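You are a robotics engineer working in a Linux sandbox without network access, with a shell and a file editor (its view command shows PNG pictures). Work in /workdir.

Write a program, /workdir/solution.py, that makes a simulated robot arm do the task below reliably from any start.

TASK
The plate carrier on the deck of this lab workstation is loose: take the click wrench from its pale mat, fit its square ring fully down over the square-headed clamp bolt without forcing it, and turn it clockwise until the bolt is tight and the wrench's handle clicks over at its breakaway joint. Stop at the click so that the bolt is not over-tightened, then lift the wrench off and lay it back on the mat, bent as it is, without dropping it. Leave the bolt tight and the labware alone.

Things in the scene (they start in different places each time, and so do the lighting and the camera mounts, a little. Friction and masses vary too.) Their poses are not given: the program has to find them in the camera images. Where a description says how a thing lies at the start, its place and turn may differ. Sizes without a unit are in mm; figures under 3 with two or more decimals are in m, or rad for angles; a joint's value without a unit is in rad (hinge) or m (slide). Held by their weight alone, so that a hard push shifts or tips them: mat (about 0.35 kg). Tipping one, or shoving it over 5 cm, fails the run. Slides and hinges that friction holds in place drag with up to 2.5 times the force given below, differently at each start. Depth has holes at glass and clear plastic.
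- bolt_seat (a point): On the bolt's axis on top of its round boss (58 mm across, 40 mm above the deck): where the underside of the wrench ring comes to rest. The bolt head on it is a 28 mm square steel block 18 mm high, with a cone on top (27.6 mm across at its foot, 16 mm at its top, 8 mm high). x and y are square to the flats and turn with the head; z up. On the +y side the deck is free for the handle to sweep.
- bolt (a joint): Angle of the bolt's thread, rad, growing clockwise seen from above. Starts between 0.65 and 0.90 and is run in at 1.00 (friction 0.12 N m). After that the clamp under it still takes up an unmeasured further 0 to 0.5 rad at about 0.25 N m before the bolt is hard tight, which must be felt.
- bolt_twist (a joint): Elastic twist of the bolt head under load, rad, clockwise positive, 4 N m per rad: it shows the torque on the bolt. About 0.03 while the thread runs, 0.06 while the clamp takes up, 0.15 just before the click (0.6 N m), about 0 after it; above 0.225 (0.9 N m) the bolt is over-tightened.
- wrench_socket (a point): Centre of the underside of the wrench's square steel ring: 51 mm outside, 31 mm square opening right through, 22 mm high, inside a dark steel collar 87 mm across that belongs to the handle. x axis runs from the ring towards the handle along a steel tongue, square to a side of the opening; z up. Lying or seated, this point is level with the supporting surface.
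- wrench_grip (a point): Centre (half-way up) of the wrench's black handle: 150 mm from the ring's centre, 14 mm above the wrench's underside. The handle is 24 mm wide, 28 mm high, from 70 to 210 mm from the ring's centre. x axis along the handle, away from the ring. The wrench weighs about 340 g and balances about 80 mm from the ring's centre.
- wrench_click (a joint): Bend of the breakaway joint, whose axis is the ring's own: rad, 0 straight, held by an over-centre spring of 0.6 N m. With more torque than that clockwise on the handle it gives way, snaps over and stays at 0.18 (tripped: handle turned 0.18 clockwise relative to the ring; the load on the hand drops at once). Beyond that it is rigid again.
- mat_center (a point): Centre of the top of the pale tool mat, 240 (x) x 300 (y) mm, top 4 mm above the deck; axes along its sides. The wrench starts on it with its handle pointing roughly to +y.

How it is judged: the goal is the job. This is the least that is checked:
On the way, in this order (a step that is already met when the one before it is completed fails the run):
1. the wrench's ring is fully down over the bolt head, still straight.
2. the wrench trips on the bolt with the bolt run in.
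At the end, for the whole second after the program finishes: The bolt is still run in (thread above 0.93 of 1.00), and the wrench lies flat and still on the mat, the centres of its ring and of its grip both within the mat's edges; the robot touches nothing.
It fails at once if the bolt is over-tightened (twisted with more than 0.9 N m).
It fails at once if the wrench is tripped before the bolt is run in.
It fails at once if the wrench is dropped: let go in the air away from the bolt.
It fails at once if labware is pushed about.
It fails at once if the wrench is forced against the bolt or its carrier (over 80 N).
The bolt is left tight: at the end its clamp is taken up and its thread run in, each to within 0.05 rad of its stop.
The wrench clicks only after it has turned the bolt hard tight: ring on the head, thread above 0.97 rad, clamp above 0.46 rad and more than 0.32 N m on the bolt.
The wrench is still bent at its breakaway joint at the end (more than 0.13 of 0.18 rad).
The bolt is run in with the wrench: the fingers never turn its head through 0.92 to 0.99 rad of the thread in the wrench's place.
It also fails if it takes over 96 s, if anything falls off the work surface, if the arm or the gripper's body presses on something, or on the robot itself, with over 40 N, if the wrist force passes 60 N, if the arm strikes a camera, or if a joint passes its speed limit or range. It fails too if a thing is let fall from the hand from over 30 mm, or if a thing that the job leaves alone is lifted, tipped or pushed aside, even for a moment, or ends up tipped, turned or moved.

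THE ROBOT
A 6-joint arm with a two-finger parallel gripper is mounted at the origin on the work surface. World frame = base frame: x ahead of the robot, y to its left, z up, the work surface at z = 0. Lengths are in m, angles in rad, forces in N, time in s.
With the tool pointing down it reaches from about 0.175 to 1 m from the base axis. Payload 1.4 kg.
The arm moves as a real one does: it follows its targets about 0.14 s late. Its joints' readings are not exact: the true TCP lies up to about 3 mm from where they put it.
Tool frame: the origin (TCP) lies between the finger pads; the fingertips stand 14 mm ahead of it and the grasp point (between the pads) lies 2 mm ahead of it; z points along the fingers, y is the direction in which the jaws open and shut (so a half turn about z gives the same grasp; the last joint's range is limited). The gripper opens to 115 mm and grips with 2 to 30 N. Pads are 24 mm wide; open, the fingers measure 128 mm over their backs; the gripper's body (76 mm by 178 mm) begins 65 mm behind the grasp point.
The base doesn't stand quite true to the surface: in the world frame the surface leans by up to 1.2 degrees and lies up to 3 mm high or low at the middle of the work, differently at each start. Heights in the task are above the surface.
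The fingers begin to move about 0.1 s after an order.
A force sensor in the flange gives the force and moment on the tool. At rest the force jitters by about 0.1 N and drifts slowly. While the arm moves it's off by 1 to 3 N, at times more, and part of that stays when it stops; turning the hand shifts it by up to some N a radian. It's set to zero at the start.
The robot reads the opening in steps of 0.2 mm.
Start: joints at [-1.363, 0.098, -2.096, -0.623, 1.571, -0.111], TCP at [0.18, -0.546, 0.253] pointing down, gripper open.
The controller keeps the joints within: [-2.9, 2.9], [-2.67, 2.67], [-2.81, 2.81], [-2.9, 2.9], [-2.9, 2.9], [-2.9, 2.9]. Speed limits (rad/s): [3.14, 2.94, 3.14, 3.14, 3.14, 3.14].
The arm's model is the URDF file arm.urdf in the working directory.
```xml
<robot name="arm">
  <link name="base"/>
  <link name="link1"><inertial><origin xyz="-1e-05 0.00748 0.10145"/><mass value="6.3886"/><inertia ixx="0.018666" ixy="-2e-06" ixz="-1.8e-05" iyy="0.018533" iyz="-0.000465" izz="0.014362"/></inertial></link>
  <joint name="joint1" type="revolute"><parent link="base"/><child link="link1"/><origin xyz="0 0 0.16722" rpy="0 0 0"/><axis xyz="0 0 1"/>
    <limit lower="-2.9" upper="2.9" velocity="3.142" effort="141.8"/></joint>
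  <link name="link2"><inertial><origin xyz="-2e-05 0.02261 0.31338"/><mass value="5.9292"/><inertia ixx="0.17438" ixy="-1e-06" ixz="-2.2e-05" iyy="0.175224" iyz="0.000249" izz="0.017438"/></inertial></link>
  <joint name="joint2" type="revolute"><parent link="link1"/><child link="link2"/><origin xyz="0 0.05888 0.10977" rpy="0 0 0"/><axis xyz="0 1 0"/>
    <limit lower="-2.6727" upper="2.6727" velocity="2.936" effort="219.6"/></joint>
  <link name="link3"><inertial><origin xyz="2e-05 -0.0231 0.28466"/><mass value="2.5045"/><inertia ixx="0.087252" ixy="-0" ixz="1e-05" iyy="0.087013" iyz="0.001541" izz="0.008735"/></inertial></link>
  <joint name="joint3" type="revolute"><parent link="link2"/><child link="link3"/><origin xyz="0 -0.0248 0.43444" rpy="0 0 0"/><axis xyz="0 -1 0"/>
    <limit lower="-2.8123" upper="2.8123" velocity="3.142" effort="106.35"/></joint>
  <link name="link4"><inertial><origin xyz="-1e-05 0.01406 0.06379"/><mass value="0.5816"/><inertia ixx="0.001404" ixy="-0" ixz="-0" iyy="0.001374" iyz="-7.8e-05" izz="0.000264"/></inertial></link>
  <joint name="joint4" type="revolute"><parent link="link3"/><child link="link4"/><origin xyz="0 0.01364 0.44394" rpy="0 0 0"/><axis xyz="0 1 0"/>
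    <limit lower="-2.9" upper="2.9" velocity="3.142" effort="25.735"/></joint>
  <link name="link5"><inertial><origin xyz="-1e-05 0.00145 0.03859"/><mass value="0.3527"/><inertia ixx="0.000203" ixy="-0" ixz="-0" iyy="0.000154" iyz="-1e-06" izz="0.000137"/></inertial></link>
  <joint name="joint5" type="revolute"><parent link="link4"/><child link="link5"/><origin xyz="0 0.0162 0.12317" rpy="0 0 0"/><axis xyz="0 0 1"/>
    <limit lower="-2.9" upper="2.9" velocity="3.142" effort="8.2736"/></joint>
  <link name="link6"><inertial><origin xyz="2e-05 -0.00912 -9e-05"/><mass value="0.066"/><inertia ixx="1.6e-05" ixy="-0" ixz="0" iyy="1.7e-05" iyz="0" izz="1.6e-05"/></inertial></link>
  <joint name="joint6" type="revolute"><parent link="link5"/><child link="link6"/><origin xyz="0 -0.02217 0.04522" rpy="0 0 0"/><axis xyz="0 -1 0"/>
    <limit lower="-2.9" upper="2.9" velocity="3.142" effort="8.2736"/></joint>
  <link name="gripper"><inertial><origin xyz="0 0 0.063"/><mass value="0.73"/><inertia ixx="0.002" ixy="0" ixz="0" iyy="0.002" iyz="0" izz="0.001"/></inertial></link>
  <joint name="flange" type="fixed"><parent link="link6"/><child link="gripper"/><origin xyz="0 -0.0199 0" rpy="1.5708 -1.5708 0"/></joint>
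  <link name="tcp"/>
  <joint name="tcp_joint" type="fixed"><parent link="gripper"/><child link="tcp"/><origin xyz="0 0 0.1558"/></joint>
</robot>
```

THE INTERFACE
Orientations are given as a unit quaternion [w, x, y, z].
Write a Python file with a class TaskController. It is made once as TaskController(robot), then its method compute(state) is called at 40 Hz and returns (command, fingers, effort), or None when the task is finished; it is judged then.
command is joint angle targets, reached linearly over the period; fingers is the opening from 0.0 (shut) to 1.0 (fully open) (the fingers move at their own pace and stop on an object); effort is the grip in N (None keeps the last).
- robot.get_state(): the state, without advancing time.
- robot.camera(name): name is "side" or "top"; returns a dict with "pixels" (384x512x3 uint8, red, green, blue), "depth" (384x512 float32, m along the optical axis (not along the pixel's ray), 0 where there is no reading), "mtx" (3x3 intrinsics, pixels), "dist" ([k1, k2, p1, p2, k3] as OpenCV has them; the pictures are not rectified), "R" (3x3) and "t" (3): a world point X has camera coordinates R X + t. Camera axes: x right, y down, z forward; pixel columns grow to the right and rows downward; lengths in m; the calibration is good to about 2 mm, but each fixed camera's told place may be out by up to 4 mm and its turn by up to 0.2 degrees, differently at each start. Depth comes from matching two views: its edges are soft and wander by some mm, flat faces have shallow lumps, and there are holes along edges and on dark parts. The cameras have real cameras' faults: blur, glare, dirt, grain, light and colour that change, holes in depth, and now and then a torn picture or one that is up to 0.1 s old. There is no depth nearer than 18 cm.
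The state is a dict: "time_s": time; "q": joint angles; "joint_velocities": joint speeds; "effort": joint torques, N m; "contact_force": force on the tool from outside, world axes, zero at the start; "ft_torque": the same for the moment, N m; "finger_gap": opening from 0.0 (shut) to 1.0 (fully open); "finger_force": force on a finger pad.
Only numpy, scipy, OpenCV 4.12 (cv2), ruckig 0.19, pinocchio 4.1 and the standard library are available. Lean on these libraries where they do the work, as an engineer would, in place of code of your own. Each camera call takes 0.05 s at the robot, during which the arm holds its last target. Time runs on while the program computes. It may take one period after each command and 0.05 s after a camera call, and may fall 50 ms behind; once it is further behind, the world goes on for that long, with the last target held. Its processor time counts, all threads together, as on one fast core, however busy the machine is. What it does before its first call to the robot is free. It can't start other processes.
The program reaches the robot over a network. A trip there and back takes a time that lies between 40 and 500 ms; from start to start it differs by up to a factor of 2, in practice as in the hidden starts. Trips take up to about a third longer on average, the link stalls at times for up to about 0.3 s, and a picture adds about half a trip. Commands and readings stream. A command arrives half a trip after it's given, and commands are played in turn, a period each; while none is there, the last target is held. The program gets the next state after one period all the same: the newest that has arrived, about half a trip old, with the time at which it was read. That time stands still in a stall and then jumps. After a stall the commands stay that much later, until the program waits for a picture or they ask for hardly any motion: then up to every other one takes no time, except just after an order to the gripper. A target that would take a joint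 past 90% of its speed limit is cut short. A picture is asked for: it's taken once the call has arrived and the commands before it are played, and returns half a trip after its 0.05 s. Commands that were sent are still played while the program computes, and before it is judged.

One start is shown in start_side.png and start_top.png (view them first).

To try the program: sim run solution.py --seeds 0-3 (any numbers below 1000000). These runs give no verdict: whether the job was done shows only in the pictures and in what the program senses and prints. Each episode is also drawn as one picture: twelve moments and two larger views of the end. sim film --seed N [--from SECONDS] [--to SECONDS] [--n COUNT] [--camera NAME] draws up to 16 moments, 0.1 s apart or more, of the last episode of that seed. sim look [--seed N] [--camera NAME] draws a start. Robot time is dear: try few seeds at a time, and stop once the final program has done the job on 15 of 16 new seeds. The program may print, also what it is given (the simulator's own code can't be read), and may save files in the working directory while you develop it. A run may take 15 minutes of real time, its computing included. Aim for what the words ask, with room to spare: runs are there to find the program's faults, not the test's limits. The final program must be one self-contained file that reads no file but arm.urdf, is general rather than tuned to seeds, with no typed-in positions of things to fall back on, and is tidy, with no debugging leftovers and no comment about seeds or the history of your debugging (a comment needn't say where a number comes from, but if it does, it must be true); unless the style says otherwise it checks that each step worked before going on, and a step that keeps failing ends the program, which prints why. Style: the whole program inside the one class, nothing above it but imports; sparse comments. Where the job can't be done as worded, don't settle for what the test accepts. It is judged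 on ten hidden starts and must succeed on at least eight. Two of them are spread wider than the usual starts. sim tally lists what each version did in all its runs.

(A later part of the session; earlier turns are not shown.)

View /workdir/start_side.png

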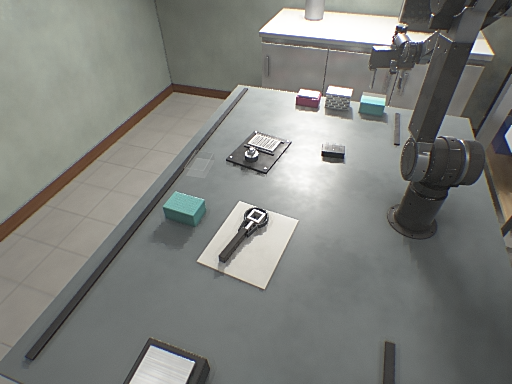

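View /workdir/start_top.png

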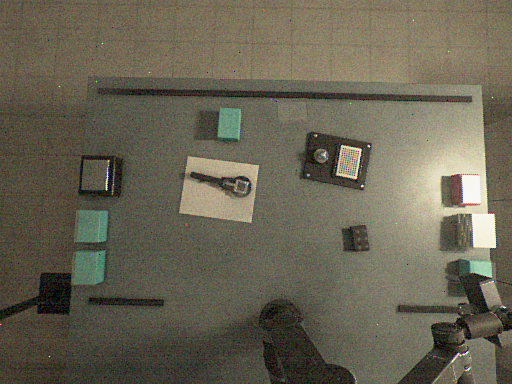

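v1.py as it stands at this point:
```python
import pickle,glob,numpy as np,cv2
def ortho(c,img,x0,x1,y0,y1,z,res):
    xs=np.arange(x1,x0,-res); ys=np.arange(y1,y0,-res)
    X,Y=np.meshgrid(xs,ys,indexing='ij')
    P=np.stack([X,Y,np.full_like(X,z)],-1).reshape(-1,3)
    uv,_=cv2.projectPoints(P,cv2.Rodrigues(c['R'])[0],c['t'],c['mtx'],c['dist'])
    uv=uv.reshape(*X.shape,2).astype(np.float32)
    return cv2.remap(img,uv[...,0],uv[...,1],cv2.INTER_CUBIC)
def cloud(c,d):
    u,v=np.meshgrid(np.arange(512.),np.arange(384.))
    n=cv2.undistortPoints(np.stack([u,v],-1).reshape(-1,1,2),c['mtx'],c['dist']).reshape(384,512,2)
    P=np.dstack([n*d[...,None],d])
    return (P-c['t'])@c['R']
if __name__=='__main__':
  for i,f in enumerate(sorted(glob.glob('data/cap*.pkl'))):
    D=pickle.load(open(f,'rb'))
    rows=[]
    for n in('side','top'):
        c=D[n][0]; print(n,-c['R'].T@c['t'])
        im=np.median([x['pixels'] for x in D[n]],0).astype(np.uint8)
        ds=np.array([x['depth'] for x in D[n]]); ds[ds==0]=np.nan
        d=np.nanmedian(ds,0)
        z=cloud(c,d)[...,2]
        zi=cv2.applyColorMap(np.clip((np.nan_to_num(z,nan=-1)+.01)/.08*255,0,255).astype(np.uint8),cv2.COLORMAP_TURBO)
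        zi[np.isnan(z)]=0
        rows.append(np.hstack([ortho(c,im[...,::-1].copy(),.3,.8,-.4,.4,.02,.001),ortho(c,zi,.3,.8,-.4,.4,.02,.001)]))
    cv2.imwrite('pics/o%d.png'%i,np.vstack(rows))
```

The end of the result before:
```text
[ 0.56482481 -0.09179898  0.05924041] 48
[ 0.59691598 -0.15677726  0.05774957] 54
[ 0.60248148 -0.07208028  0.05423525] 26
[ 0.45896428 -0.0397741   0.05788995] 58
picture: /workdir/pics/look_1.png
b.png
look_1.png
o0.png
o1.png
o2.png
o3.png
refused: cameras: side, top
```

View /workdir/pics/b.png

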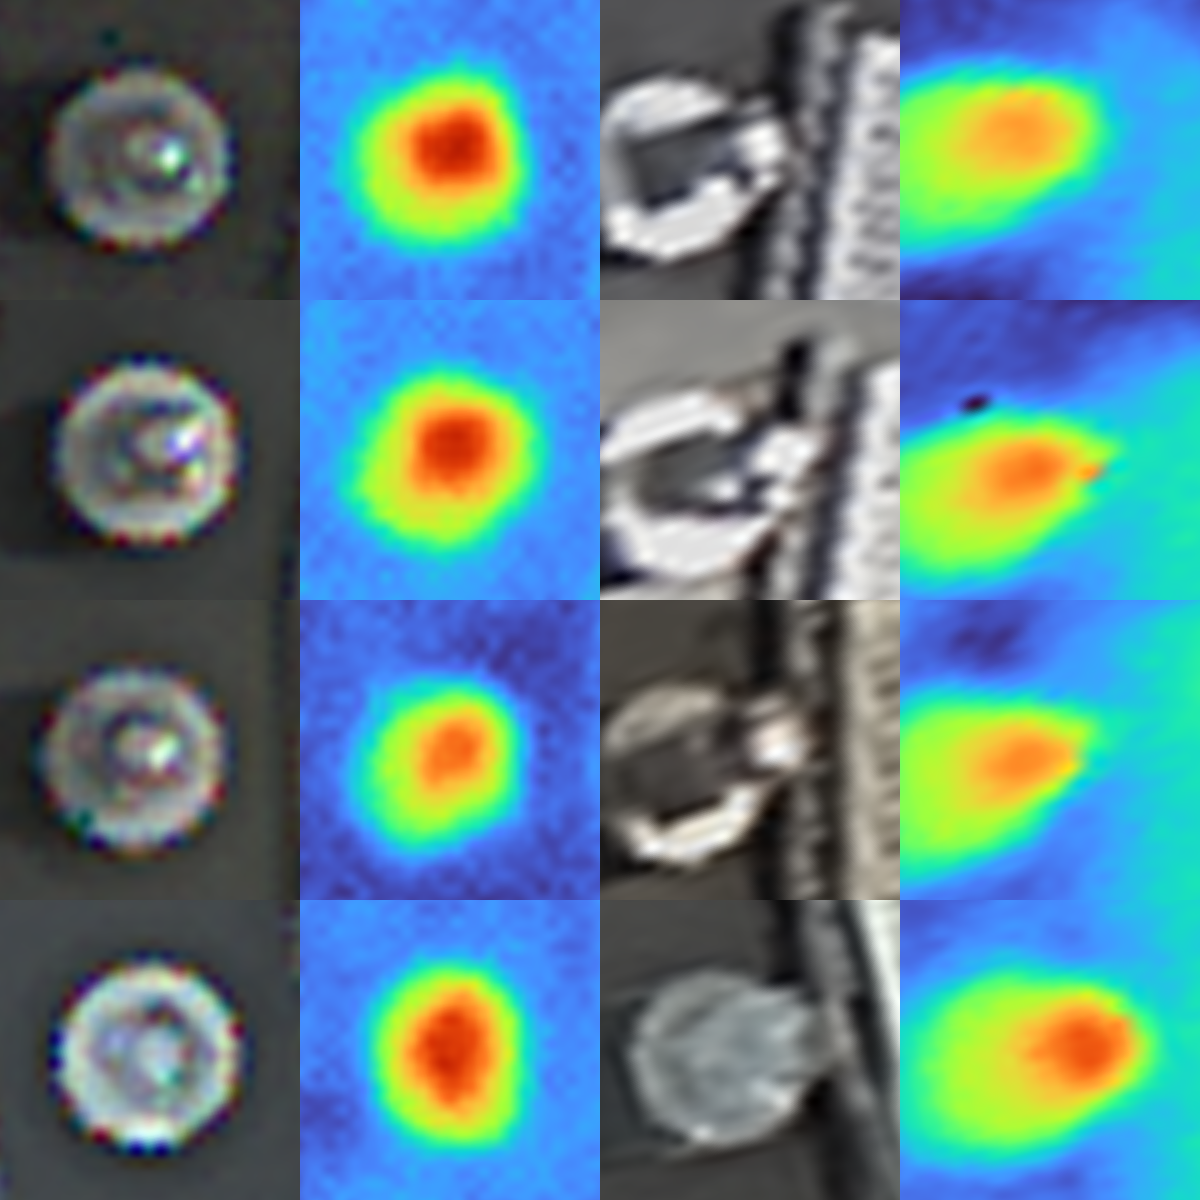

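```bash
cd /workdir; cat > vis.py <<'E'
import cv2, numpy as np
from scipy import ndimage, optimize
class V:
    MAT_TOP=0.004; SEAT=0.040; CELL=0.004
    AREA=(0.15,0.95,-0.6,0.6)
    def fuse(s, shots):
        cam=dict(shots[0])
        cam['grey']=np.median([cv2.cvtColor(c['pixels'],cv2.COLOR_RGB2GRAY) for c in shots],axis=0).astype(np.float32)
        depth=np.sort([c['depth'] for c in shots],axis=0)
        count=(depth>0).sum(0)
        depth=np.take_along_axis(depth,np.minimum(len(shots)-(count+1)//2,len(shots)-1)[None],0)[0]
        v,u=np.nonzero(depth)
        rays=cv2.undistortPoints(np.c_[u,v].astype(np.float32)[:,None],cam['mtx'],cam['dist'])[:,0]
        pts=(np.c_[rays,np.ones(len(rays))]*depth[v,u,None]-cam['t'])@cam['R']
        x0,x1,y0,y1=s.AREA
        pts=pts[(pts[:,0]>x0)&(pts[:,0]<x1)&(pts[:,1]>y0)&(pts[:,1]<y1)&(abs(pts[:,2])<0.15)]
        A=np.c_[pts[:,:2],np.ones(len(pts))]
        plane=np.zeros(3)
        for band in (0.025,0.012,0.007,0.005,0.005):
            near=abs(pts[:,2]-A@plane)<band
            plane=np.linalg.lstsq(A[near],pts[near,2],rcond=None)[0]
        cam['plane']=plane
        cam['points']=np.c_[pts[:,:2],pts[:,2]-A@plane]
        return cam
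    def height_map(s,cams):
        x0,x1,y0,y1=s.AREA
        pts=np.vstack([c['points'] for c in cams])
        bins=(np.arange(x0,x1+1e-6,s.CELL),np.arange(y0,y1+1e-6,s.CELL))
        n=np.histogram2d(pts[:,0],pts[:,1],bins)[0]
        t=np.histogram2d(pts[:,0],pts[:,1],bins,weights=pts[:,2])[0]
        n,t=(cv2.GaussianBlur(a,(0,0),0.7) for a in (n,t))
        return (t/np.maximum(n,1e-6)).astype(np.float32),(n>0.1).astype(np.float32)
    def match(s,heights,shape,mask):
        h,ok=heights
        f=lambda a,k: cv2.filter2D(a,-1,k.astype(np.float32),borderType=cv2.BORDER_CONSTANT)
        shape=cv2.GaussianBlur(shape,(0,0),1.0)
        err=f(ok*h*h,mask)-2*f(ok*h,mask*shape)+f(ok,mask*shape**2)+0.012**2*(mask.sum()-f(ok,mask))
        i,j=np.unravel_index(err.argmin(),err.shape)
        s.err=err/mask.sum()
        return np.sqrt(max(err[i,j],0)/mask.sum()),np.array([s.AREA[0]+(i+.5)*s.CELL,s.AREA[2]+(j+.5)*s.CELL])
    def grid(s,n):
        return np.mgrid[-n:n+1,-n:n+1]*s.CELL
    def brightness(s,cam,xy,h):
        pts=np.c_[xy,xy@cam['plane'][:2]+cam['plane'][2]+h]
        uv=cv2.projectPoints(pts,cv2.Rodrigues(cam['R'])[0],cam['t'],cam['mtx'],cam['dist'])[0][:,0]
        return ndimage.map_coordinates(cam['spline'],uv.T[::-1],order=3,prefilter=False,mode='nearest')
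    def find_bolt(s,cam,heights):
        r=np.hypot(*s.grid(13))
        shape=np.select([r<.011,r<.016,r<.029],[.066,.058,.040],.010)
        rms,xy=s.match(heights,shape,(r<.052)*1.0)
        a=np.linspace(0,2*np.pi,48,endpoint=False); n=np.c_[np.cos(a),np.sin(a)]
        def cost(p):
            return np.mean(s.brightness(cam,p+.0315*n,s.SEAT)-s.brightness(cam,p+.0265*n,s.SEAT))
        fit=s.refine(cost,xy,[.003,.003])
        return fit.x,rms,fit.fun,fit.x-xy
    def refine(s,cost,start,steps):
        import itertools
        start=min((start+np.array(k)*steps for k in itertools.product((-2,-1,0,1,2),repeat=len(steps))),key=cost)
        return optimize.minimize(cost,start,method='Nelder-Mead',options={'initial_simplex':np.vstack([start,start+np.diag(steps)/2]),'xatol':1e-4,'fatol':1e-2})
    def coarse_wrench(s,heights):
        gx,gy=s.grid(38)
        best=[]
        for yaw in np.arange(0,np.pi,0.06):
            u=gx*np.cos(yaw)+gy*np.sin(yaw)+.08; v=gy*np.cos(yaw)-gx*np.sin(yaw)
            r=np.hypot(u,v)
            shape=np.select([(abs(v)<.012)&(u>.07)&(u<.21),(r<.0435)|((u>0)&(u<.07)&(abs(v)<.035-.25*u))],[.032,.018],.004)
            mask=(r<.06)|((u>0)&(u<.225)&(abs(v)<.035))
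            rms,xy=s.match(heights,shape,mask*1.0)
            best.append((rms,*(xy-.08*np.array([np.cos(yaw),np.sin(yaw)])),yaw))
        b=min(best)
        return np.array(b[1:]),b[0]
    def fine_wrench(s,cam,start,ch=.022,parts=None):
        a=np.linspace(1.2,2*np.pi-1.2,36); arc=np.c_[np.cos(a),np.sin(a)]
        along=np.linspace(.1,.2,18); across=np.linspace(-.007,.007,8)
        pts=np.vstack([.0435*arc,np.c_[along,0*along+.012],np.c_[along,0*along-.012],np.c_[0*across+.21,across]])
        nrm=np.vstack([arc,[[0,1]]*18,[[0,-1]]*18,[[1,0]]*8])
        top=np.r_[[ch]*36,[.028]*44]
        eye=(-cam['R'].T@cam['t'])[:2]
        def cost(p):
            c,sn=np.cos(p[2]),np.sin(p[2]); R=np.array([[c,sn],[-sn,c]])
            xy,n=p[:2]+pts@R,nrm@R
            h=s.MAT_TOP+top*(((xy-eye)*n).sum(1)>0)
            return np.mean(s.brightness(cam,xy-.0025*n,h)-s.brightness(cam,xy+.0025*n,h))
        fit=s.refine(cost,start,[.003,.003,.025])
        return fit.x,fit.fun
if __name__=='__main__':
    import pickle,glob,time,sys
    from v1 import ortho
    np.set_printoptions(precision=4,suppress=True)
    s=V(); tiles=[]
    for f in sorted(glob.glob('data/cap*.pkl')):
        D=pickle.load(open(f,'rb')); t=time.process_time()
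        cams=[s.fuse(D[n][:3]) for n in('top','side')]
        print(f,[c['plane'] for c in cams],[c['plane']@[.5,.1,1] for c in cams])
        row=[]
        for c in cams:
            c['spline']=ndimage.spline_filter(c['grey'])
            H=s.height_map([c])
            b=s.find_bolt(c,H); w,rms=s.coarse_wrench(H); w2,k=s.fine_wrench(c,w)
            print('  ',b,'\n     ',w,rms,w2,k,'d',w2[:2]-b[0])
            u,v=np.meshgrid(np.arange(-.06,.23,.0004),np.arange(-.06,.06,.0004))
            xy=w2[:2]+np.c_[u.ravel(),v.ravel()]@np.array([[np.cos(w2[2]),np.sin(w2[2])],[-np.sin(w2[2]),np.cos(w2[2])]])
            im=cv2.cvtColor(np.clip(s.brightness(c,xy,.026).reshape(u.shape),0,255).astype(np.uint8),cv2.COLOR_GRAY2BGR)
            cv2.circle(im,(150,150),109,(0,0,255)); cv2.rectangle(im,(150-64,150-64),(214,214),(0,0,255));cv2.rectangle(im,(150-39,150-39),(189,189),(0,0,255)); cv2.rectangle(im,(325,120),(675,180),(0,0,255))
            row.append(im)
        tiles.append(np.hstack(row))
        print(time.process_time()-t)
    cv2.imwrite('pics/w.png',np.vstack(tiles))
E
python vis.py
```

View /workdir/pics/w.png

```text
data/cap0_905.pkl [array([ 0.0064,  0.0144, -0.0011]), array([ 0.0076,  0.0152, -0.0087])] [np.float64(0.0035099643033052984), np.float64(-0.0033844783634289525)]
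   (array([ 0.5645, -0.09  ]), np.float64(0.003206560743639749), np.float64(-73.65111270257081), array([-0.0035,  0.004 ])) 
      [0.5535 0.2111 1.74  ] 0.004159219096102549 [0.5539 0.2034 1.7226] -76.22692467850054 d [-0.0105  0.2934]
   (array([ 0.5666, -0.0881]), np.float64(0.010047414768531507), np.float64(-101.8900731184957), array([-0.0054,  0.0019])) 
      [0.5575 0.2071 1.74  ] 0.004289685017956704 [0.5563 0.209  1.7307] -96.13031541339873 d [-0.0103  0.2972]
1.9842245550000002
data/cap1_902.pkl [array([0.0005, 0.0126, 0.005 ]), array([-0.0033,  0.0122,  0.0009])] [np.float64(0.006477197929100758), np.float64(0.0004677336015472664)]
   (array([ 0.5982, -0.1574]), np.float64(0.0039045968606617344), np.float64(-106.35674801215266), array([0.0022, 0.0006])) 
      [0.5034 0.1468 1.92  ] 0.004041765833460285 [0.5108 0.1463 1.9813] -50.25603397823381 d [-0.0874  0.3038]
   (array([ 0.5923, -0.1591]), np.float64(0.008558832324262647), np.float64(-51.836237321937375), array([0.0003, 0.0029])) 
      [0.5038 0.1406 1.98  ] 0.004928577285972449 [0.504  0.1517 1.994 ] -84.04816207419681 d [-0.0883  0.3108]
1.8469558879999997
data/cap2_910.pkl [array([ 0.0192,  0.0041, -0.0156]), array([ 0.0195,  0.0016, -0.0146])] [np.float64(-0.005583739945347572), np.float64(-0.004652208116663907)]
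   (array([ 0.6038, -0.0684]), np.float64(0.003730069549682191), np.float64(-73.48657767604463), array([-0.0002,  0.0056])) 
      [0.4228 0.2173 1.86  ] 0.004042786318624498 [0.4234 0.2162 1.8598] -81.24934879026367 d [-0.1804  0.2846]
   (array([ 0.6036, -0.0704]), np.float64(0.007730044150274277), np.float64(-85.2465170039265), array([-0.0004,  0.0036])) 
      [0.4228 0.2133 1.86  ] 0.0037710337366355404 [0.4227 0.2172 1.8607] -79.57014121980542 d [-0.1809  0.2876]
1.8410277880000008
data/cap3_904.pkl [array([-0.0176,  0.0029,  0.0087]), array([-0.0175, -0.0021,  0.0081])] [np.float64(0.00021940330499928794), np.float64(-0.000807687371194573)]
   (array([ 0.4581, -0.0404]), np.float64(0.0037482302244624035), np.float64(-122.72698319387841), array([-0.0019,  0.0016])) 
      [0.5855 0.2151 1.74  ] 0.004030612078853861 [0.5831 0.2118 1.7126] -73.05480139060009 d [0.1249 0.2522]
   (array([ 0.4598, -0.0468]), np.float64(0.007942139189253116), np.float64(-45.96149986666111), array([-0.0002,  0.0072])) 
      [0.5847 0.1985 1.68  ] 0.0040904477666370625 [0.584  0.2081 1.713 ] -54.142176147482154 d [0.1243 0.2549]
1.8676731870000012
```

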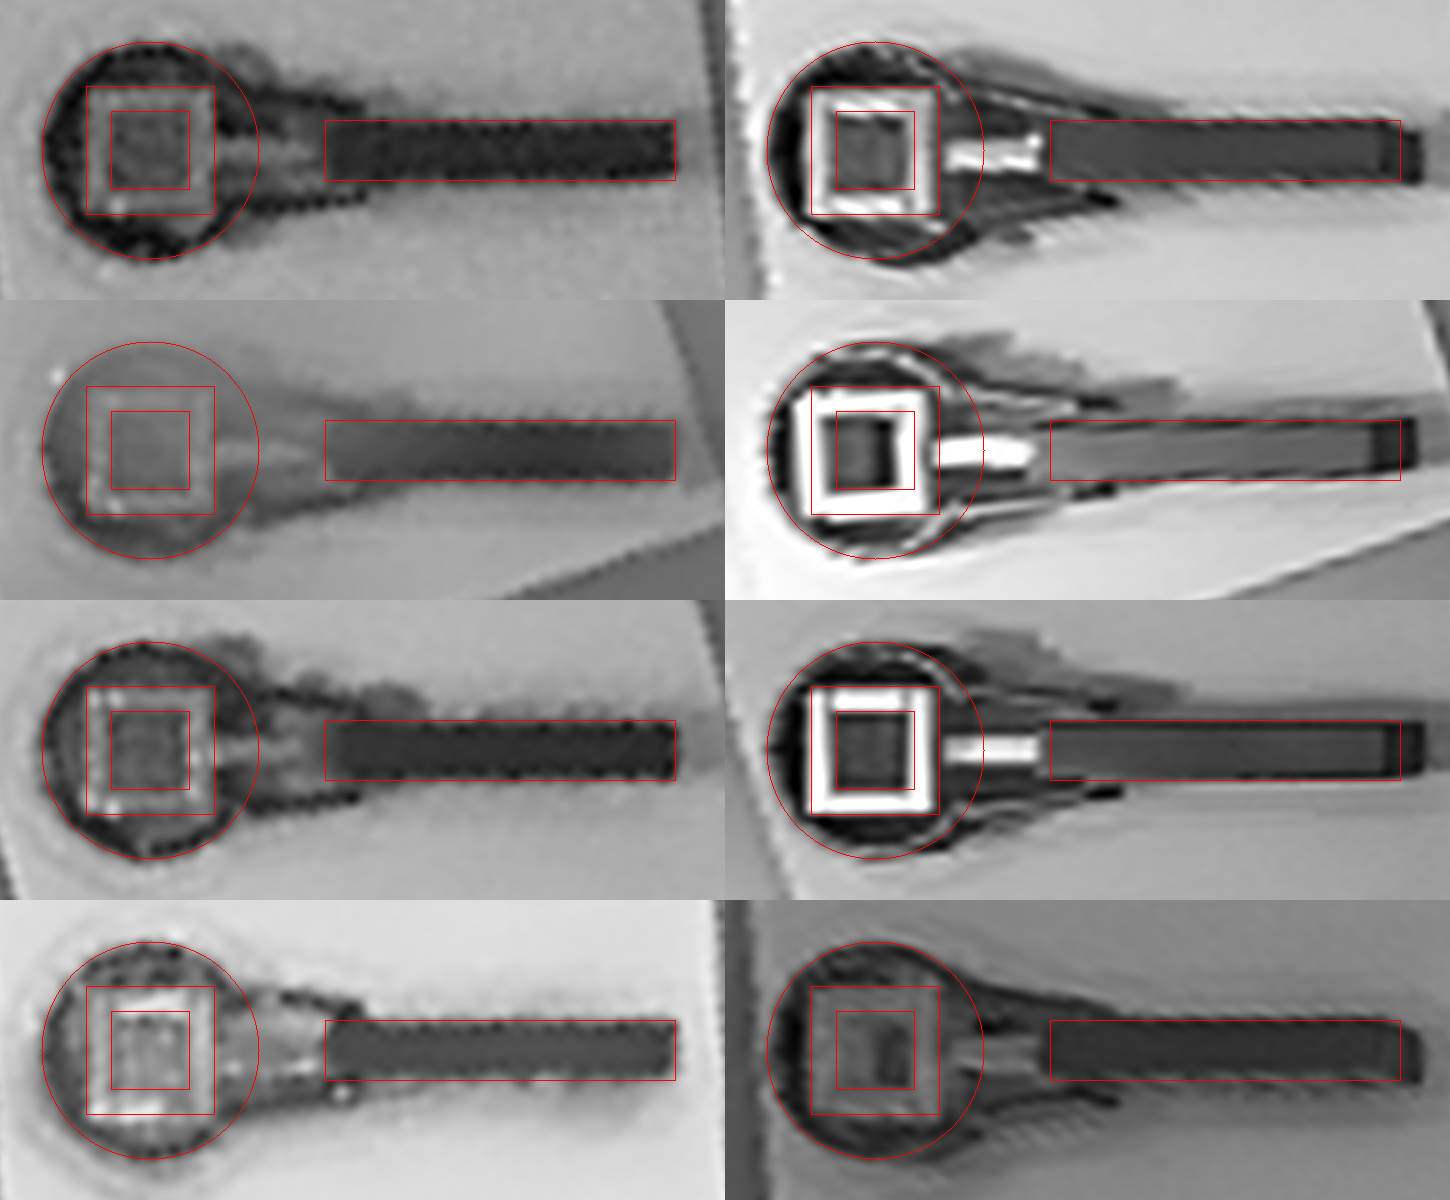

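```bash
cd /workdir; cat > solution.py <<'E'
import itertools

import cv2
import numpy as np
import pinocchio as pin
import ruckig
from scipy import ndimage, optimize


class TaskController:
    """Tightens the carrier's clamp bolt with the click wrench.

    A pose is (x, y, height, yaw) in the deck's frame. It places the TCP, or, while the
    wrench is held, the underside of its ring, with yaw pointing along the handle.
    """

    class Failure(Exception):
        pass

    PERIOD = 0.025
    FULL_GAP = 0.115
    PAD_WIDTH = 0.024
    FINGERTIP = 0.014

    MAT_TOP = 0.004
    SEAT = 0.040
    HEAD_TOP = 0.058
    CONE_TOP = 0.066
    HEAD_WIDTH = 0.028
    BOSS_RADIUS = 0.029
    COLLAR_RADIUS = 0.0435
    HANDLE_WIDTH = 0.024
    GRIP = np.array([0.115, 0.0, 0.021])  # TCP in the ring's frame

    AREA = (0.15, 0.95, -0.6, 0.6)
    CELL = 0.004

    def __init__(self, robot):
        self.model = pin.buildModelFromUrdf("arm.urdf")
        self.data = self.model.createData()
        self.tcp = self.model.getFrameId("tcp")
        self.robot = robot
        self.state = None
        self.q = None
        self.pose = None
        self.deck = pin.SE3.Identity()
        self.offset = np.zeros(3)
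        self.opening = self.FULL_GAP
        self.effort = 2.0
        self.job = self.run()

    def compute(self, state):
        self.state = state
        if self.q is None:
            self.q = np.array(state["q"])
        try:
            next(self.job)
        except StopIteration:
            return None
        except self.Failure as failure:
            print(f"Stopped at {state['time_s']:.1f} s: {failure}")
            return None
        return self.q.copy(), self.opening / self.FULL_GAP, self.effort

    # Vision

    def look(self, name, count):
        """Median of several pictures, with the camera and its points put in the deck's frame."""
        shots = [self.robot.camera(name) for _ in range(count)]
        view = {key: np.array(shots[0][key]) for key in ("mtx", "dist", "R", "t")}
        grey = np.median([cv2.cvtColor(s["pixels"], cv2.COLOR_RGB2GRAY) for s in shots], axis=0)
        view["spline"] = ndimage.spline_filter(grey)
        depths = np.sort([s["depth"] for s in shots], axis=0)
        middle = count - 1 - (depths > 0).sum(axis=0) // 2
        depth = np.take_along_axis(depths, middle[None], axis=0)[0]

        v, u = np.nonzero(depth)
        rays = cv2.undistortPoints(np.c_[u, v].astype(np.float32), view["mtx"], view["dist"])[:, 0]
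        points = (np.c_[rays, np.ones(len(rays))] * depth[v, u, None] - view["t"]) @ view["R"]
        x0, x1, y0, y1 = self.AREA
        points = points[np.all((points > (x0, y0, -0.05)) & (points < (x1, y1, 0.15)), axis=1)]
        basis = np.c_[points[:, :2], np.ones(len(points))]
        plane = np.zeros(3)
        for band in (0.025, 0.012, 0.007, 0.005, 0.005):
            near = np.abs(points[:, 2] - basis @ plane) < band
            plane = np.linalg.lstsq(basis[near], points[near, 2], rcond=None)[0]

        deck = self.plane_frame(plane)
        view["plane"] = plane
        view["points"] = (points - deck.translation) @ deck.rotation
        view["t"] = view["t"] + view["R"] @ deck.translation
        view["R"] = view["R"] @ deck.rotation
        return view

    @staticmethod
    def plane_frame(plane):
        lean = pin.Quaternion.FromTwoVectors(np.array([0.0, 0.0, 1.0]), np.r_[-plane[:2], 1.0])
        return pin.SE3(lean.matrix(), np.array([0.0, 0.0, plane[2]]))

    @staticmethod
    def turned(points, yaw):
        c, s = np.cos(yaw), np.sin(yaw)
        return np.asarray(points) @ np.array([[c, s], [-s, c]])

    def height_map(self, views):
        x0, x1, y0, y1 = self.AREA
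        x, y, z = np.vstack([view["points"] for view in views]).T
        bins = np.arange(x0, x1 + 1e-6, self.CELL), np.arange(y0, y1 + 1e-6, self.CELL)
        count, total = (cv2.GaussianBlur(np.histogram2d(x, y, bins, weights=w)[0], (0, 0), 0.7)
                        for w in (None, z))
        return total / np.maximum(count, 1e-6), (count > 0.1).astype(float)

    def match_shape(self, heights, shape, mask):
        """RMS misfit and place of the best match of a height template; holes count as 12 mm off."""
        height, seen = heights
        shape = cv2.GaussianBlur(shape, (0, 0), 1.0)
        mask = mask / mask.sum()

        def correlate(image, kernel):
            return cv2.filter2D(image, -1, kernel, borderType=cv2.BORDER_CONSTANT)

        hole = 0.012 ** 2
        error = (hole + correlate(seen * (height ** 2 - hole), mask)
                 - 2 * correlate(seen * height, mask * shape) + correlate(seen, mask * shape ** 2))
        cell = np.array(np.unravel_index(error.argmin(), error.shape))
        return np.sqrt(error.min()), self.AREA[::2] + (cell + 0.5) * self.CELL

    @staticmethod
    def edge_contrast(view, points, normals, heights):
        """Mean brightness just outside an outline less that just inside it."""
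        rvec = cv2.Rodrigues(view["R"])[0]
        sides = np.vstack([np.c_[points + d * normals, heights] for d in (0.0025, -0.0025)])
        pixels = cv2.projectPoints(sides, rvec, view["t"], view["mtx"], view["dist"])[0][:, 0]
        grey = ndimage.map_coordinates(view["spline"], pixels.T[::-1], prefilter=False, mode="nearest")
        outside, inside = grey.reshape(2, -1).mean(axis=1)
        return outside - inside

    @staticmethod
    def refine(cost, start, steps):
        grid = start + steps * np.array(list(itertools.product(range(-2, 3), repeat=len(steps))))
        start = min(grid, key=cost)
        simplex = np.vstack([start, start + np.diag(steps) / 2])
        fit = optimize.minimize(cost, start, method="Nelder-Mead",
                                options={"initial_simplex": simplex, "xatol": 1e-4, "fatol": 0.01})
        return fit.x, fit.fun

    def find_bolt(self, view, heights):
        radius = np.hypot(*np.mgrid[-13:14, -13:14]) * self.CELL
        shape = np.select([radius < 0.011, radius < 0.016, radius < self.BOSS_RADIUS],
                          [self.CONE_TOP, self.HEAD_TOP, self.SEAT], 0.010)
        misfit, rough = self.match_shape(heights, shape, radius < 0.052)
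        normals = np.array([self.turned((1, 0), a) for a in np.arange(48) * np.pi / 24])

        def cost(centre):
            return self.edge_contrast(view, centre + self.BOSS_RADIUS * normals, normals,
                                      np.full(len(normals), self.SEAT))

        centre, contrast = self.refine(cost, rough, np.array([0.003, 0.003]))
        print("bolt", centre, rough, misfit, contrast)
        if misfit < 0.011 and contrast < -10 and np.linalg.norm(centre - rough) < 0.012:
            return centre
        return None

    def find_wrench(self, view, heights):
        cells = np.moveaxis(np.mgrid[-38:39, -38:39], 0, -1) * self.CELL
        matches = []
        for yaw in np.arange(0.0, np.pi, 0.07):
            u, v = np.moveaxis(self.turned(cells, -yaw) + (0.08, 0.0), -1, 0)
            radius = np.hypot(u, v)
            handle = (u > 0.07) & (u < 0.21) & (np.abs(v) < self.HANDLE_WIDTH / 2)
            head = (radius < self.COLLAR_RADIUS) | ((u > 0) & (u < 0.07) & (np.abs(v) < 0.035 - u / 4))
            shape = self.MAT_TOP + np.select([handle, head], [0.028, 0.014])
            mask = (radius < 0.06) | ((u > 0) & (u < 0.225) & (np.abs(v) < 0.035))
            misfit, middle = self.match_shape(heights, shape, mask)
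            matches.append((misfit, *(middle - self.turned((0.08, 0.0), yaw)), yaw))
        misfit, *rough = min(matches)

        arc = np.array([self.turned((1, 0), a) for a in np.linspace(1.2, 2 * np.pi - 1.2, 36)])
        sides = [(x, s * self.HANDLE_WIDTH / 2) for s in (1, -1) for x in np.linspace(0.1, 0.2, 18)]
        end = [(0.21, y) for y in np.linspace(-0.007, 0.007, 8)]
        outline = np.vstack([self.COLLAR_RADIUS * arc, sides, end])
        normals = np.vstack([arc, [(0, 1)] * 18, [(0, -1)] * 18, [(1, 0)] * 8])
        tops = np.r_[[0.022] * 36, [0.028] * 44]
        eye = (-view["R"].T @ view["t"])[:2]

        def cost(place):
            points, out = place[:2] + self.turned(outline, place[2]), self.turned(normals, place[2])
            # The silhouette follows the top edge on the far side and the foot on the near side.
            far = np.sum((points - eye) * out, axis=1) > 0
            return -self.edge_contrast(view, points, out, self.MAT_TOP + tops * far)

        place, contrast = self.refine(cost, np.array(rough), np.array([0.003, 0.003, 0.025]))
        print("wrench", place, np.array(rough), misfit, contrast)
        if misfit < 0.008 and contrast < -15 and np.linalg.norm(place[:2] - rough[:2]) < 0.02:
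            return place
        return None

    def survey(self):
        for _ in range(3):
            top, side = self.look("top", 4), self.look("side", 2)
            heights = self.height_map([top, side])
            bolt, wrench = self.find_bolt(top, heights), self.find_wrench(top, heights)
            if bolt is not None and wrench is not None:
                break
        else:
            raise self.Failure(f"the cameras do not show the {'bolt' if bolt is None else 'wrench'}")
        plane = (top["plane"] + side["plane"]) / 2
        # The cameras give the lean well, but the level no better than the base's own tolerance.
        level = plane @ np.r_[(bolt + wrench[:2]) / 2, 1.0]
        plane[2] += np.clip(0.6 * level, -0.003, 0.003) - level
        print("plane", top["plane"], side["plane"], level)
        self.deck = self.plane_frame(plane)
        return bolt, wrench

    # Motion

    def tool_frame(self, q):
        pin.framesForwardKinematics(self.model, self.data, np.asarray(q))
        return self.data.oMf[self.tcp].copy()

    def solve(self, pose, q):
        heading = pin.rpy.rpyToMatrix(0.0, 0.0, pose[3])
        goal = self.deck * pin.SE3(heading @ np.diag([-1.0, 1.0, -1.0]), pose[:3] + heading @ self.offset)
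        for _ in range(60):
            error = pin.log(self.tool_frame(q).actInv(goal)).vector
            if np.linalg.norm(error) < 1e-6 and np.all(np.abs(q) < self.model.upperPositionLimit - 0.03):
                return q
            step = np.linalg.solve(pin.computeFrameJacobian(self.model, self.data, q, self.tcp), error)
            q = q + step / max(1.0, np.abs(step).max() / 0.2)
        raise self.Failure(f"pose {np.round(pose, 3)} is out of reach")

    def measured_pose(self):
        tool = self.deck.actInv(self.tool_frame(self.state["q"]))
        heading = tool.rotation @ np.diag([-1.0, 1.0, -1.0])
        yaw = np.arctan2(heading[1, 0], heading[0, 0])
        yaw = self.pose[3] + (yaw - self.pose[3] + np.pi) % (2 * np.pi) - np.pi
        return np.r_[tool.translation - heading @ self.offset, yaw]

    def path(self, start, goal, speed, acceleration):
        request, trajectory = ruckig.InputParameter(len(start)), ruckig.Trajectory(len(start))
        request.current_position, request.target_position = list(start), list(goal)
        request.max_velocity, request.max_acceleration = list(speed), list(acceleration)
        request.max_jerk = [8 * a for a in acceleration]
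        request.synchronization = ruckig.Synchronization.Phase
        ruckig.Ruckig(len(start)).calculate(request, trajectory)
        for t in np.arange(0.0, trajectory.duration, self.PERIOD) + self.PERIOD:
            yield np.array(trajectory.at_time(min(t, trajectory.duration))[0])

    def move_joints(self, pose):
        self.pose = np.array(pose)
        for self.q in self.path(self.q, self.solve(self.pose, self.q), [1.2] * 6, [2.5] * 6):
            yield

    def move(self, pose, speed=0.3, turn=1.2, until=None):
        """Straight move; returns True if it was cut short because until() held."""
        for self.pose in self.path(self.pose, pose, [speed] * 3 + [turn], [0.7] * 3 + [4.0]):
            self.q = self.solve(self.pose, self.q)
            yield
            if until and until():
                return True
        return False

    def at_height(self, height):
        return np.r_[self.pose[:2], height, self.pose[3]]

    def wait(self, seconds):
        for _ in range(round(seconds / self.PERIOD)):
            yield

    def settle(self):
        for _ in range(round(3.0 / self.PERIOD)):
            yield
            if (np.abs(self.state["q"] - self.q).max() < 0.004
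                    and np.abs(self.state["joint_velocities"]).max() < 0.012):
                return
        raise self.Failure("the arm does not reach its target")

    def gap(self):
        return self.state["finger_gap"] * self.FULL_GAP

    def close_fingers(self, effort):
        start, self.opening, self.effort = self.gap(), 0.0, effort
        readings = []
        for _ in range(round(4.0 / self.PERIOD)):
            yield
            now = self.state["time_s"]
            readings.append((now, self.gap()))
            recent = [gap for time, gap in readings if time > now - 0.15]
            if len(set(readings[-5:])) >= 4 and np.ptp(recent) < 0.0003 and self.gap() < start - 0.002:
                return self.gap()
        raise self.Failure("the fingers do not close")
E
cat > dev.py <<'E'
import sys
src=open('solution.py').read()
extra=open(sys.argv[1]).read() if len(sys.argv)>1 else ''
open('t.py','w').write(src+extra+'''

import pickle,os,glob
np.set_printoptions(precision=4,suppress=True,linewidth=160)
_B=TaskController
class _R:
    def __init__(s,r): s.r=r; s.shots={'top':[],'side':[]}
    def camera(s,n):
        c=s.r.camera(n); s.shots[n].append(c); return c
    def get_state(s): return s.r.get_state()
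class TaskController(_B):
    def __init__(s,robot):
        s.log=[]; s.tag=''
        super().__init__(_R(robot))
        s.name='/workdir/data/run%03d_%d.pkl'%(len(glob.glob('/workdir/data/run*')),os.getpid())
    def compute(s,st):
        try: out=super().compute(st)
        except Exception:
            import traceback; print(traceback.format_exc()); out=None
        g=s.job; names=[]
        while g is not None and getattr(g,'gi_frame',None) is not None:
            names.append(g.gi_code.co_name); g=g.gi_yieldfrom
        if s.pose is not None:
            s.log.append(dict(st,cmd=s.pose.copy(),qc=s.q.copy(),meas=s.measured_pose(),open=s.opening,tag='/'.join(names[1:]),off=s.offset.copy()))
        if out is None:
            pickle.dump(dict(s.robot.shots,log=s.log,deck=s.deck.homogeneous),open(s.name,'wb')); print(s.name)
        return out
''')
E
cat > exp1.py <<'E'

    def run(self):
        bolt,wrench=self.survey()
        yield
        yield from self.move_joints([*bolt,0.16,0.5])
        print(self.q)
        self.opening=0.062
        yield from self.move(self.at_height(0.085))
        yield from self.move(self.at_height(0.062),speed=0.04)
        yield from self.settle()
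        for yaw in 0.5+np.arange(7)*np.pi/7:
            yield from self.move([*bolt,0.062,yaw])
            yield from self.settle()
            f0=self.state['contact_force'];m0=self.state['ft_torque']
            g=yield from self.close_fingers(2.0)
            yield from self.wait(.3)
            print(self.state['time_s'],yaw,g,self.gap(),self.state['contact_force']-f0,self.state['ft_torque']-m0,self.state['finger_force'],self.measured_pose())
            self.opening=0.062
            yield from self.wait(.5)
        yield from self.move(self.at_height(0.12))
        self.offset=self.GRIP
        self.pose=self.pose-np.r_[self.turned(self.GRIP[:2],self.pose[3]),self.GRIP[2],0]
        yield from self.move([*wrench[:2],0.10,wrench[2]])
        yield from self.move(self.at_height(0.03))
        yield from self.move(self.at_height(0.004),speed=.04)
        yield from self.settle()
        print((yield from self.close_fingers(30.0)),self.q)
        yield from self.wait(.5)
        yield from self.move(self.at_height(0.1),speed=.1)
        yield from self.wait(1.5)
        yield from self.move(self.at_height(0.08),speed=.008)
        yield from self.wait(1.5)
        yield from self.move(self.pose-[0,0,0,.5],turn=.15)
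        yield from self.wait(1.5)
        yield from self.move(self.pose+[0,0,0,.5])
        yield from self.move(self.at_height(0.012),speed=.1)
        yield from self.move(self.at_height(0.001),speed=.005)
        yield from self.wait(1.)
        self.opening=.06
        yield from self.wait(1.)
        yield from self.move(self.at_height(0.1))
E
python - <<'E'
import pinocchio as pin,numpy as np
m=pin.buildModelFromUrdf('arm.urdf');d=m.createData()
pin.framesForwardKinematics(m,d,np.array([-1.363, 0.098, -2.096, -0.623, 1.571, -0.111]));print(d.oMf[m.getFrameId('tcp')])
E
cat > off.py <<'E'
import pickle,sys,glob,time,numpy as np
from solution import TaskController as T
np.set_printoptions(precision=4,suppress=True,linewidth=160)
class R:
    def __init__(s,D): s.D=D; s.i={'top':0,'side':0}
    def camera(s,n): s.i[n]+=1; return s.D[n][(s.i[n]-1)%len(s.D[n][:4])]
if not hasattr(T,'run'): T.run=lambda s:None
for f in sys.argv[1:]:
    c=T(R(pickle.load(open(f,'rb')))); t=time.process_time(); b,w=c.survey(); print(f,b,w,time.process_time()-t)
    q=np.array([-1.363, 0.098, -2.096, -0.623, 1.571, -0.111])
    for y in (0.5,1.5,2.5,3.2):
        try: q=c.solve(np.r_[b,.16,y],q); print(y,q)
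        except Exception as e: print(e)
E
python off.py data/cap*
```

```text
  R =
     0.31342    -0.949615  0.000160761
   -0.949615     -0.31342  0.000242462
-0.000179859 -0.000228654           -1
  p =  0.180455 -0.545855   0.25234

bolt [ 0.5646 -0.0893] [ 0.568 -0.09 ] 0.005068499019675907 -72.9170905284918
wrench [0.554  0.2036 1.7222] [0.5583 0.2073 1.75  ] 0.003579111231994033 -76.24043271619689
plane [ 0.0065  0.0144 -0.0004] [ 0.0079  0.0149 -0.0076] 0.0008431955164477012
data/cap0_905.pkl [ 0.5646 -0.0893] [0.554  0.2036 1.7222] 1.105689508
0.5 [-0.279   0.2638 -2.1817 -0.8776  1.5869  2.3626]
1.5 [-0.279   0.2638 -2.1817 -0.8776  1.5869  1.3626]
2.5 [-0.279   0.2638 -2.1817 -0.8776  1.5869  0.3626]
3.2 [-0.279   0.2638 -2.1817 -0.8776  1.5869 -0.3374]
bolt [ 0.5982 -0.1568] [ 0.596 -0.158] 0.004826416275826386 -106.67543738342493
wrench [0.5107 0.1466 1.9808] [0.5064 0.144  1.96  ] 0.004126500274541694 -50.72891210499799
plane [0.0005 0.0126 0.0057] [-0.0033  0.0118  0.0022] 0.003090033700491954
data/cap1_902.pkl [ 0.5982 -0.1568] [0.5107 0.1466 1.9808] 1.0755214770000001
0.5 [-0.3662  0.3471 -2.051  -0.8216  1.5817  2.2753]
1.5 [-0.3662  0.3471 -2.051  -0.8216  1.5817  1.2753]
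2.5 [-0.3662  0.3471 -2.051  -0.8216  1.5817  0.2753]
3.2 [-0.3662  0.3471 -2.051  -0.8216  1.5817 -0.4247]
bolt [ 0.6045 -0.0682] [ 0.604 -0.074] 0.0045309217381664145 -73.68944629885286
wrench [0.4239 0.2162 1.86  ] [0.4291 0.214  1.89  ] 0.003494988443133077 -82.51507570696877
plane [ 0.0193  0.004  -0.0148] [ 0.0196  0.0011 -0.0133] -0.0039236699975865805
data/cap2_910.pkl [ 0.6045 -0.0682] [0.4239 0.2162 1.86  ] 1.0313626329999996
0.5 [-0.2216  0.3242 -2.1018 -0.8736  1.5776  2.42  ]
1.5 [-0.2216  0.3242 -2.1018 -0.8736  1.5775  1.42  ]
2.5 [-0.2216  0.3242 -2.1018 -0.8736  1.5775  0.42  ]
3.2 [-0.2216  0.3242 -2.1018 -0.8736  1.5775 -0.28  ]
bolt [ 0.4575 -0.0402] [ 0.46  -0.046] 0.004404648113362878 -122.79909690250838
wrench [0.5825 0.2117 1.7131] [0.5807 0.2065 1.68  ] 0.0034544144758038063 -72.28052884818294
plane [-0.0176  0.0029  0.0095] [-0.0171 -0.0026  0.0093] 0.0004229286222160091
data/cap3_904.pkl [ 0.4575 -0.0402] [0.5825 0.2117 1.7131] 1.0939308509999996
0.5 [-0.2244  0.042  -2.4335 -0.8878  1.5671  2.4172]
1.5 [-0.2244  0.042  -2.4335 -0.8878  1.5671  1.4172]
2.5 [-0.2244  0.042  -2.4335 -0.8878  1.5671  0.4172]
3.2 [-0.2244  0.042  -2.4335 -0.8878  1.5671 -0.2828]
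```

```bash
cd /workdir; python dev.py exp1.py && sim run t.py --seeds 0 --film
```

```text
seed 0: ran (50.41 s, 0.42 s of it while the program computed)
  peaks (forces smoothed over 0.04 s; joint_speed as a share of its limit): {'wrist_N': 20.24, 'joint_speed': 0.58}
  printed:
    bolt [ 0.5981 -0.1568] [ 0.596 -0.158] 0.004856456788190791 -106.47631552072423
    wrench [0.5107 0.1466 1.9808] [0.5064 0.144  1.96  ] 0.004096578181803662 -50.672446565064206
    plane [0.0006 0.0126 0.0056] [-0.003   0.0116  0.0021] 0.003156929372379131
    [-0.3663  0.3468 -2.0513 -0.8219  1.5816  2.2753]
    7.5917 0.5 0.039169939183318854 0.03936776715899218 [ 2.5546 -3.2703 -2.6491] [-0.5694 -0.4116 -0.0017] 1.9913966953754425 [ 0.5982 -0.1571  0.062   0.5   ]
    10.375 0.9487989505128276 0.037389487402258906 0.037389487402258906 [-2.5311  0.8293  1.9009] [0.2535 0.4616 0.0293] 1.999920818489045 [ 0.598  -0.1566  0.062   0.949 ]
    13.1 1.3975979010256552 0.03125682015638575 0.03125682015638575 [-3.833   2.0983  3.5247] [0.406  0.7368 0.031 ] 1.9784532487392426 [ 0.598  -0.1567  0.062   1.3978]
    15.8 1.8463968515384828 0.03976342311033884 0.03996125108601216 [-4.3039 -0.3022  1.5454] [-0.0885  0.7772 -0.0341] 1.9996264949440956 [ 0.5979 -0.1571  0.0618  1.8458]
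    18.4667 2.2951958020513104 0.04253301476976542 0.04253301476976542 [-3.2716 -2.2336  1.5511] [-0.4115  0.6494 -0.0015] 2.0001496374607086 [ 0.5977 -0.1575  0.0618  2.2948]
    21.2667 2.743994752564138 0.036598175499565594 0.03699383145091225 [-3.0212 -2.7771  0.6783] [-0.5788  0.5628  0.0255] 1.9998965878039598 [ 0.5978 -0.1576  0.062   2.7429]
    24.0583 3.1927937030769655 0.03442206776715899 0.03442206776715899 [ 1.7228 -3.7333 -1.9208] [-0.6463 -0.2924 -0.0034] 1.9982094783335924 [ 0.5982 -0.1574  0.0622  3.1927]
    0.023937185056472635 [ 0.3706  0.5352 -2.3    -1.2677  1.5825  1.5314]
    /workdir/data/run000_3549.pkl
seed 0 drawn, picture: /workdir/pics/film_5_0.png
1 run
```

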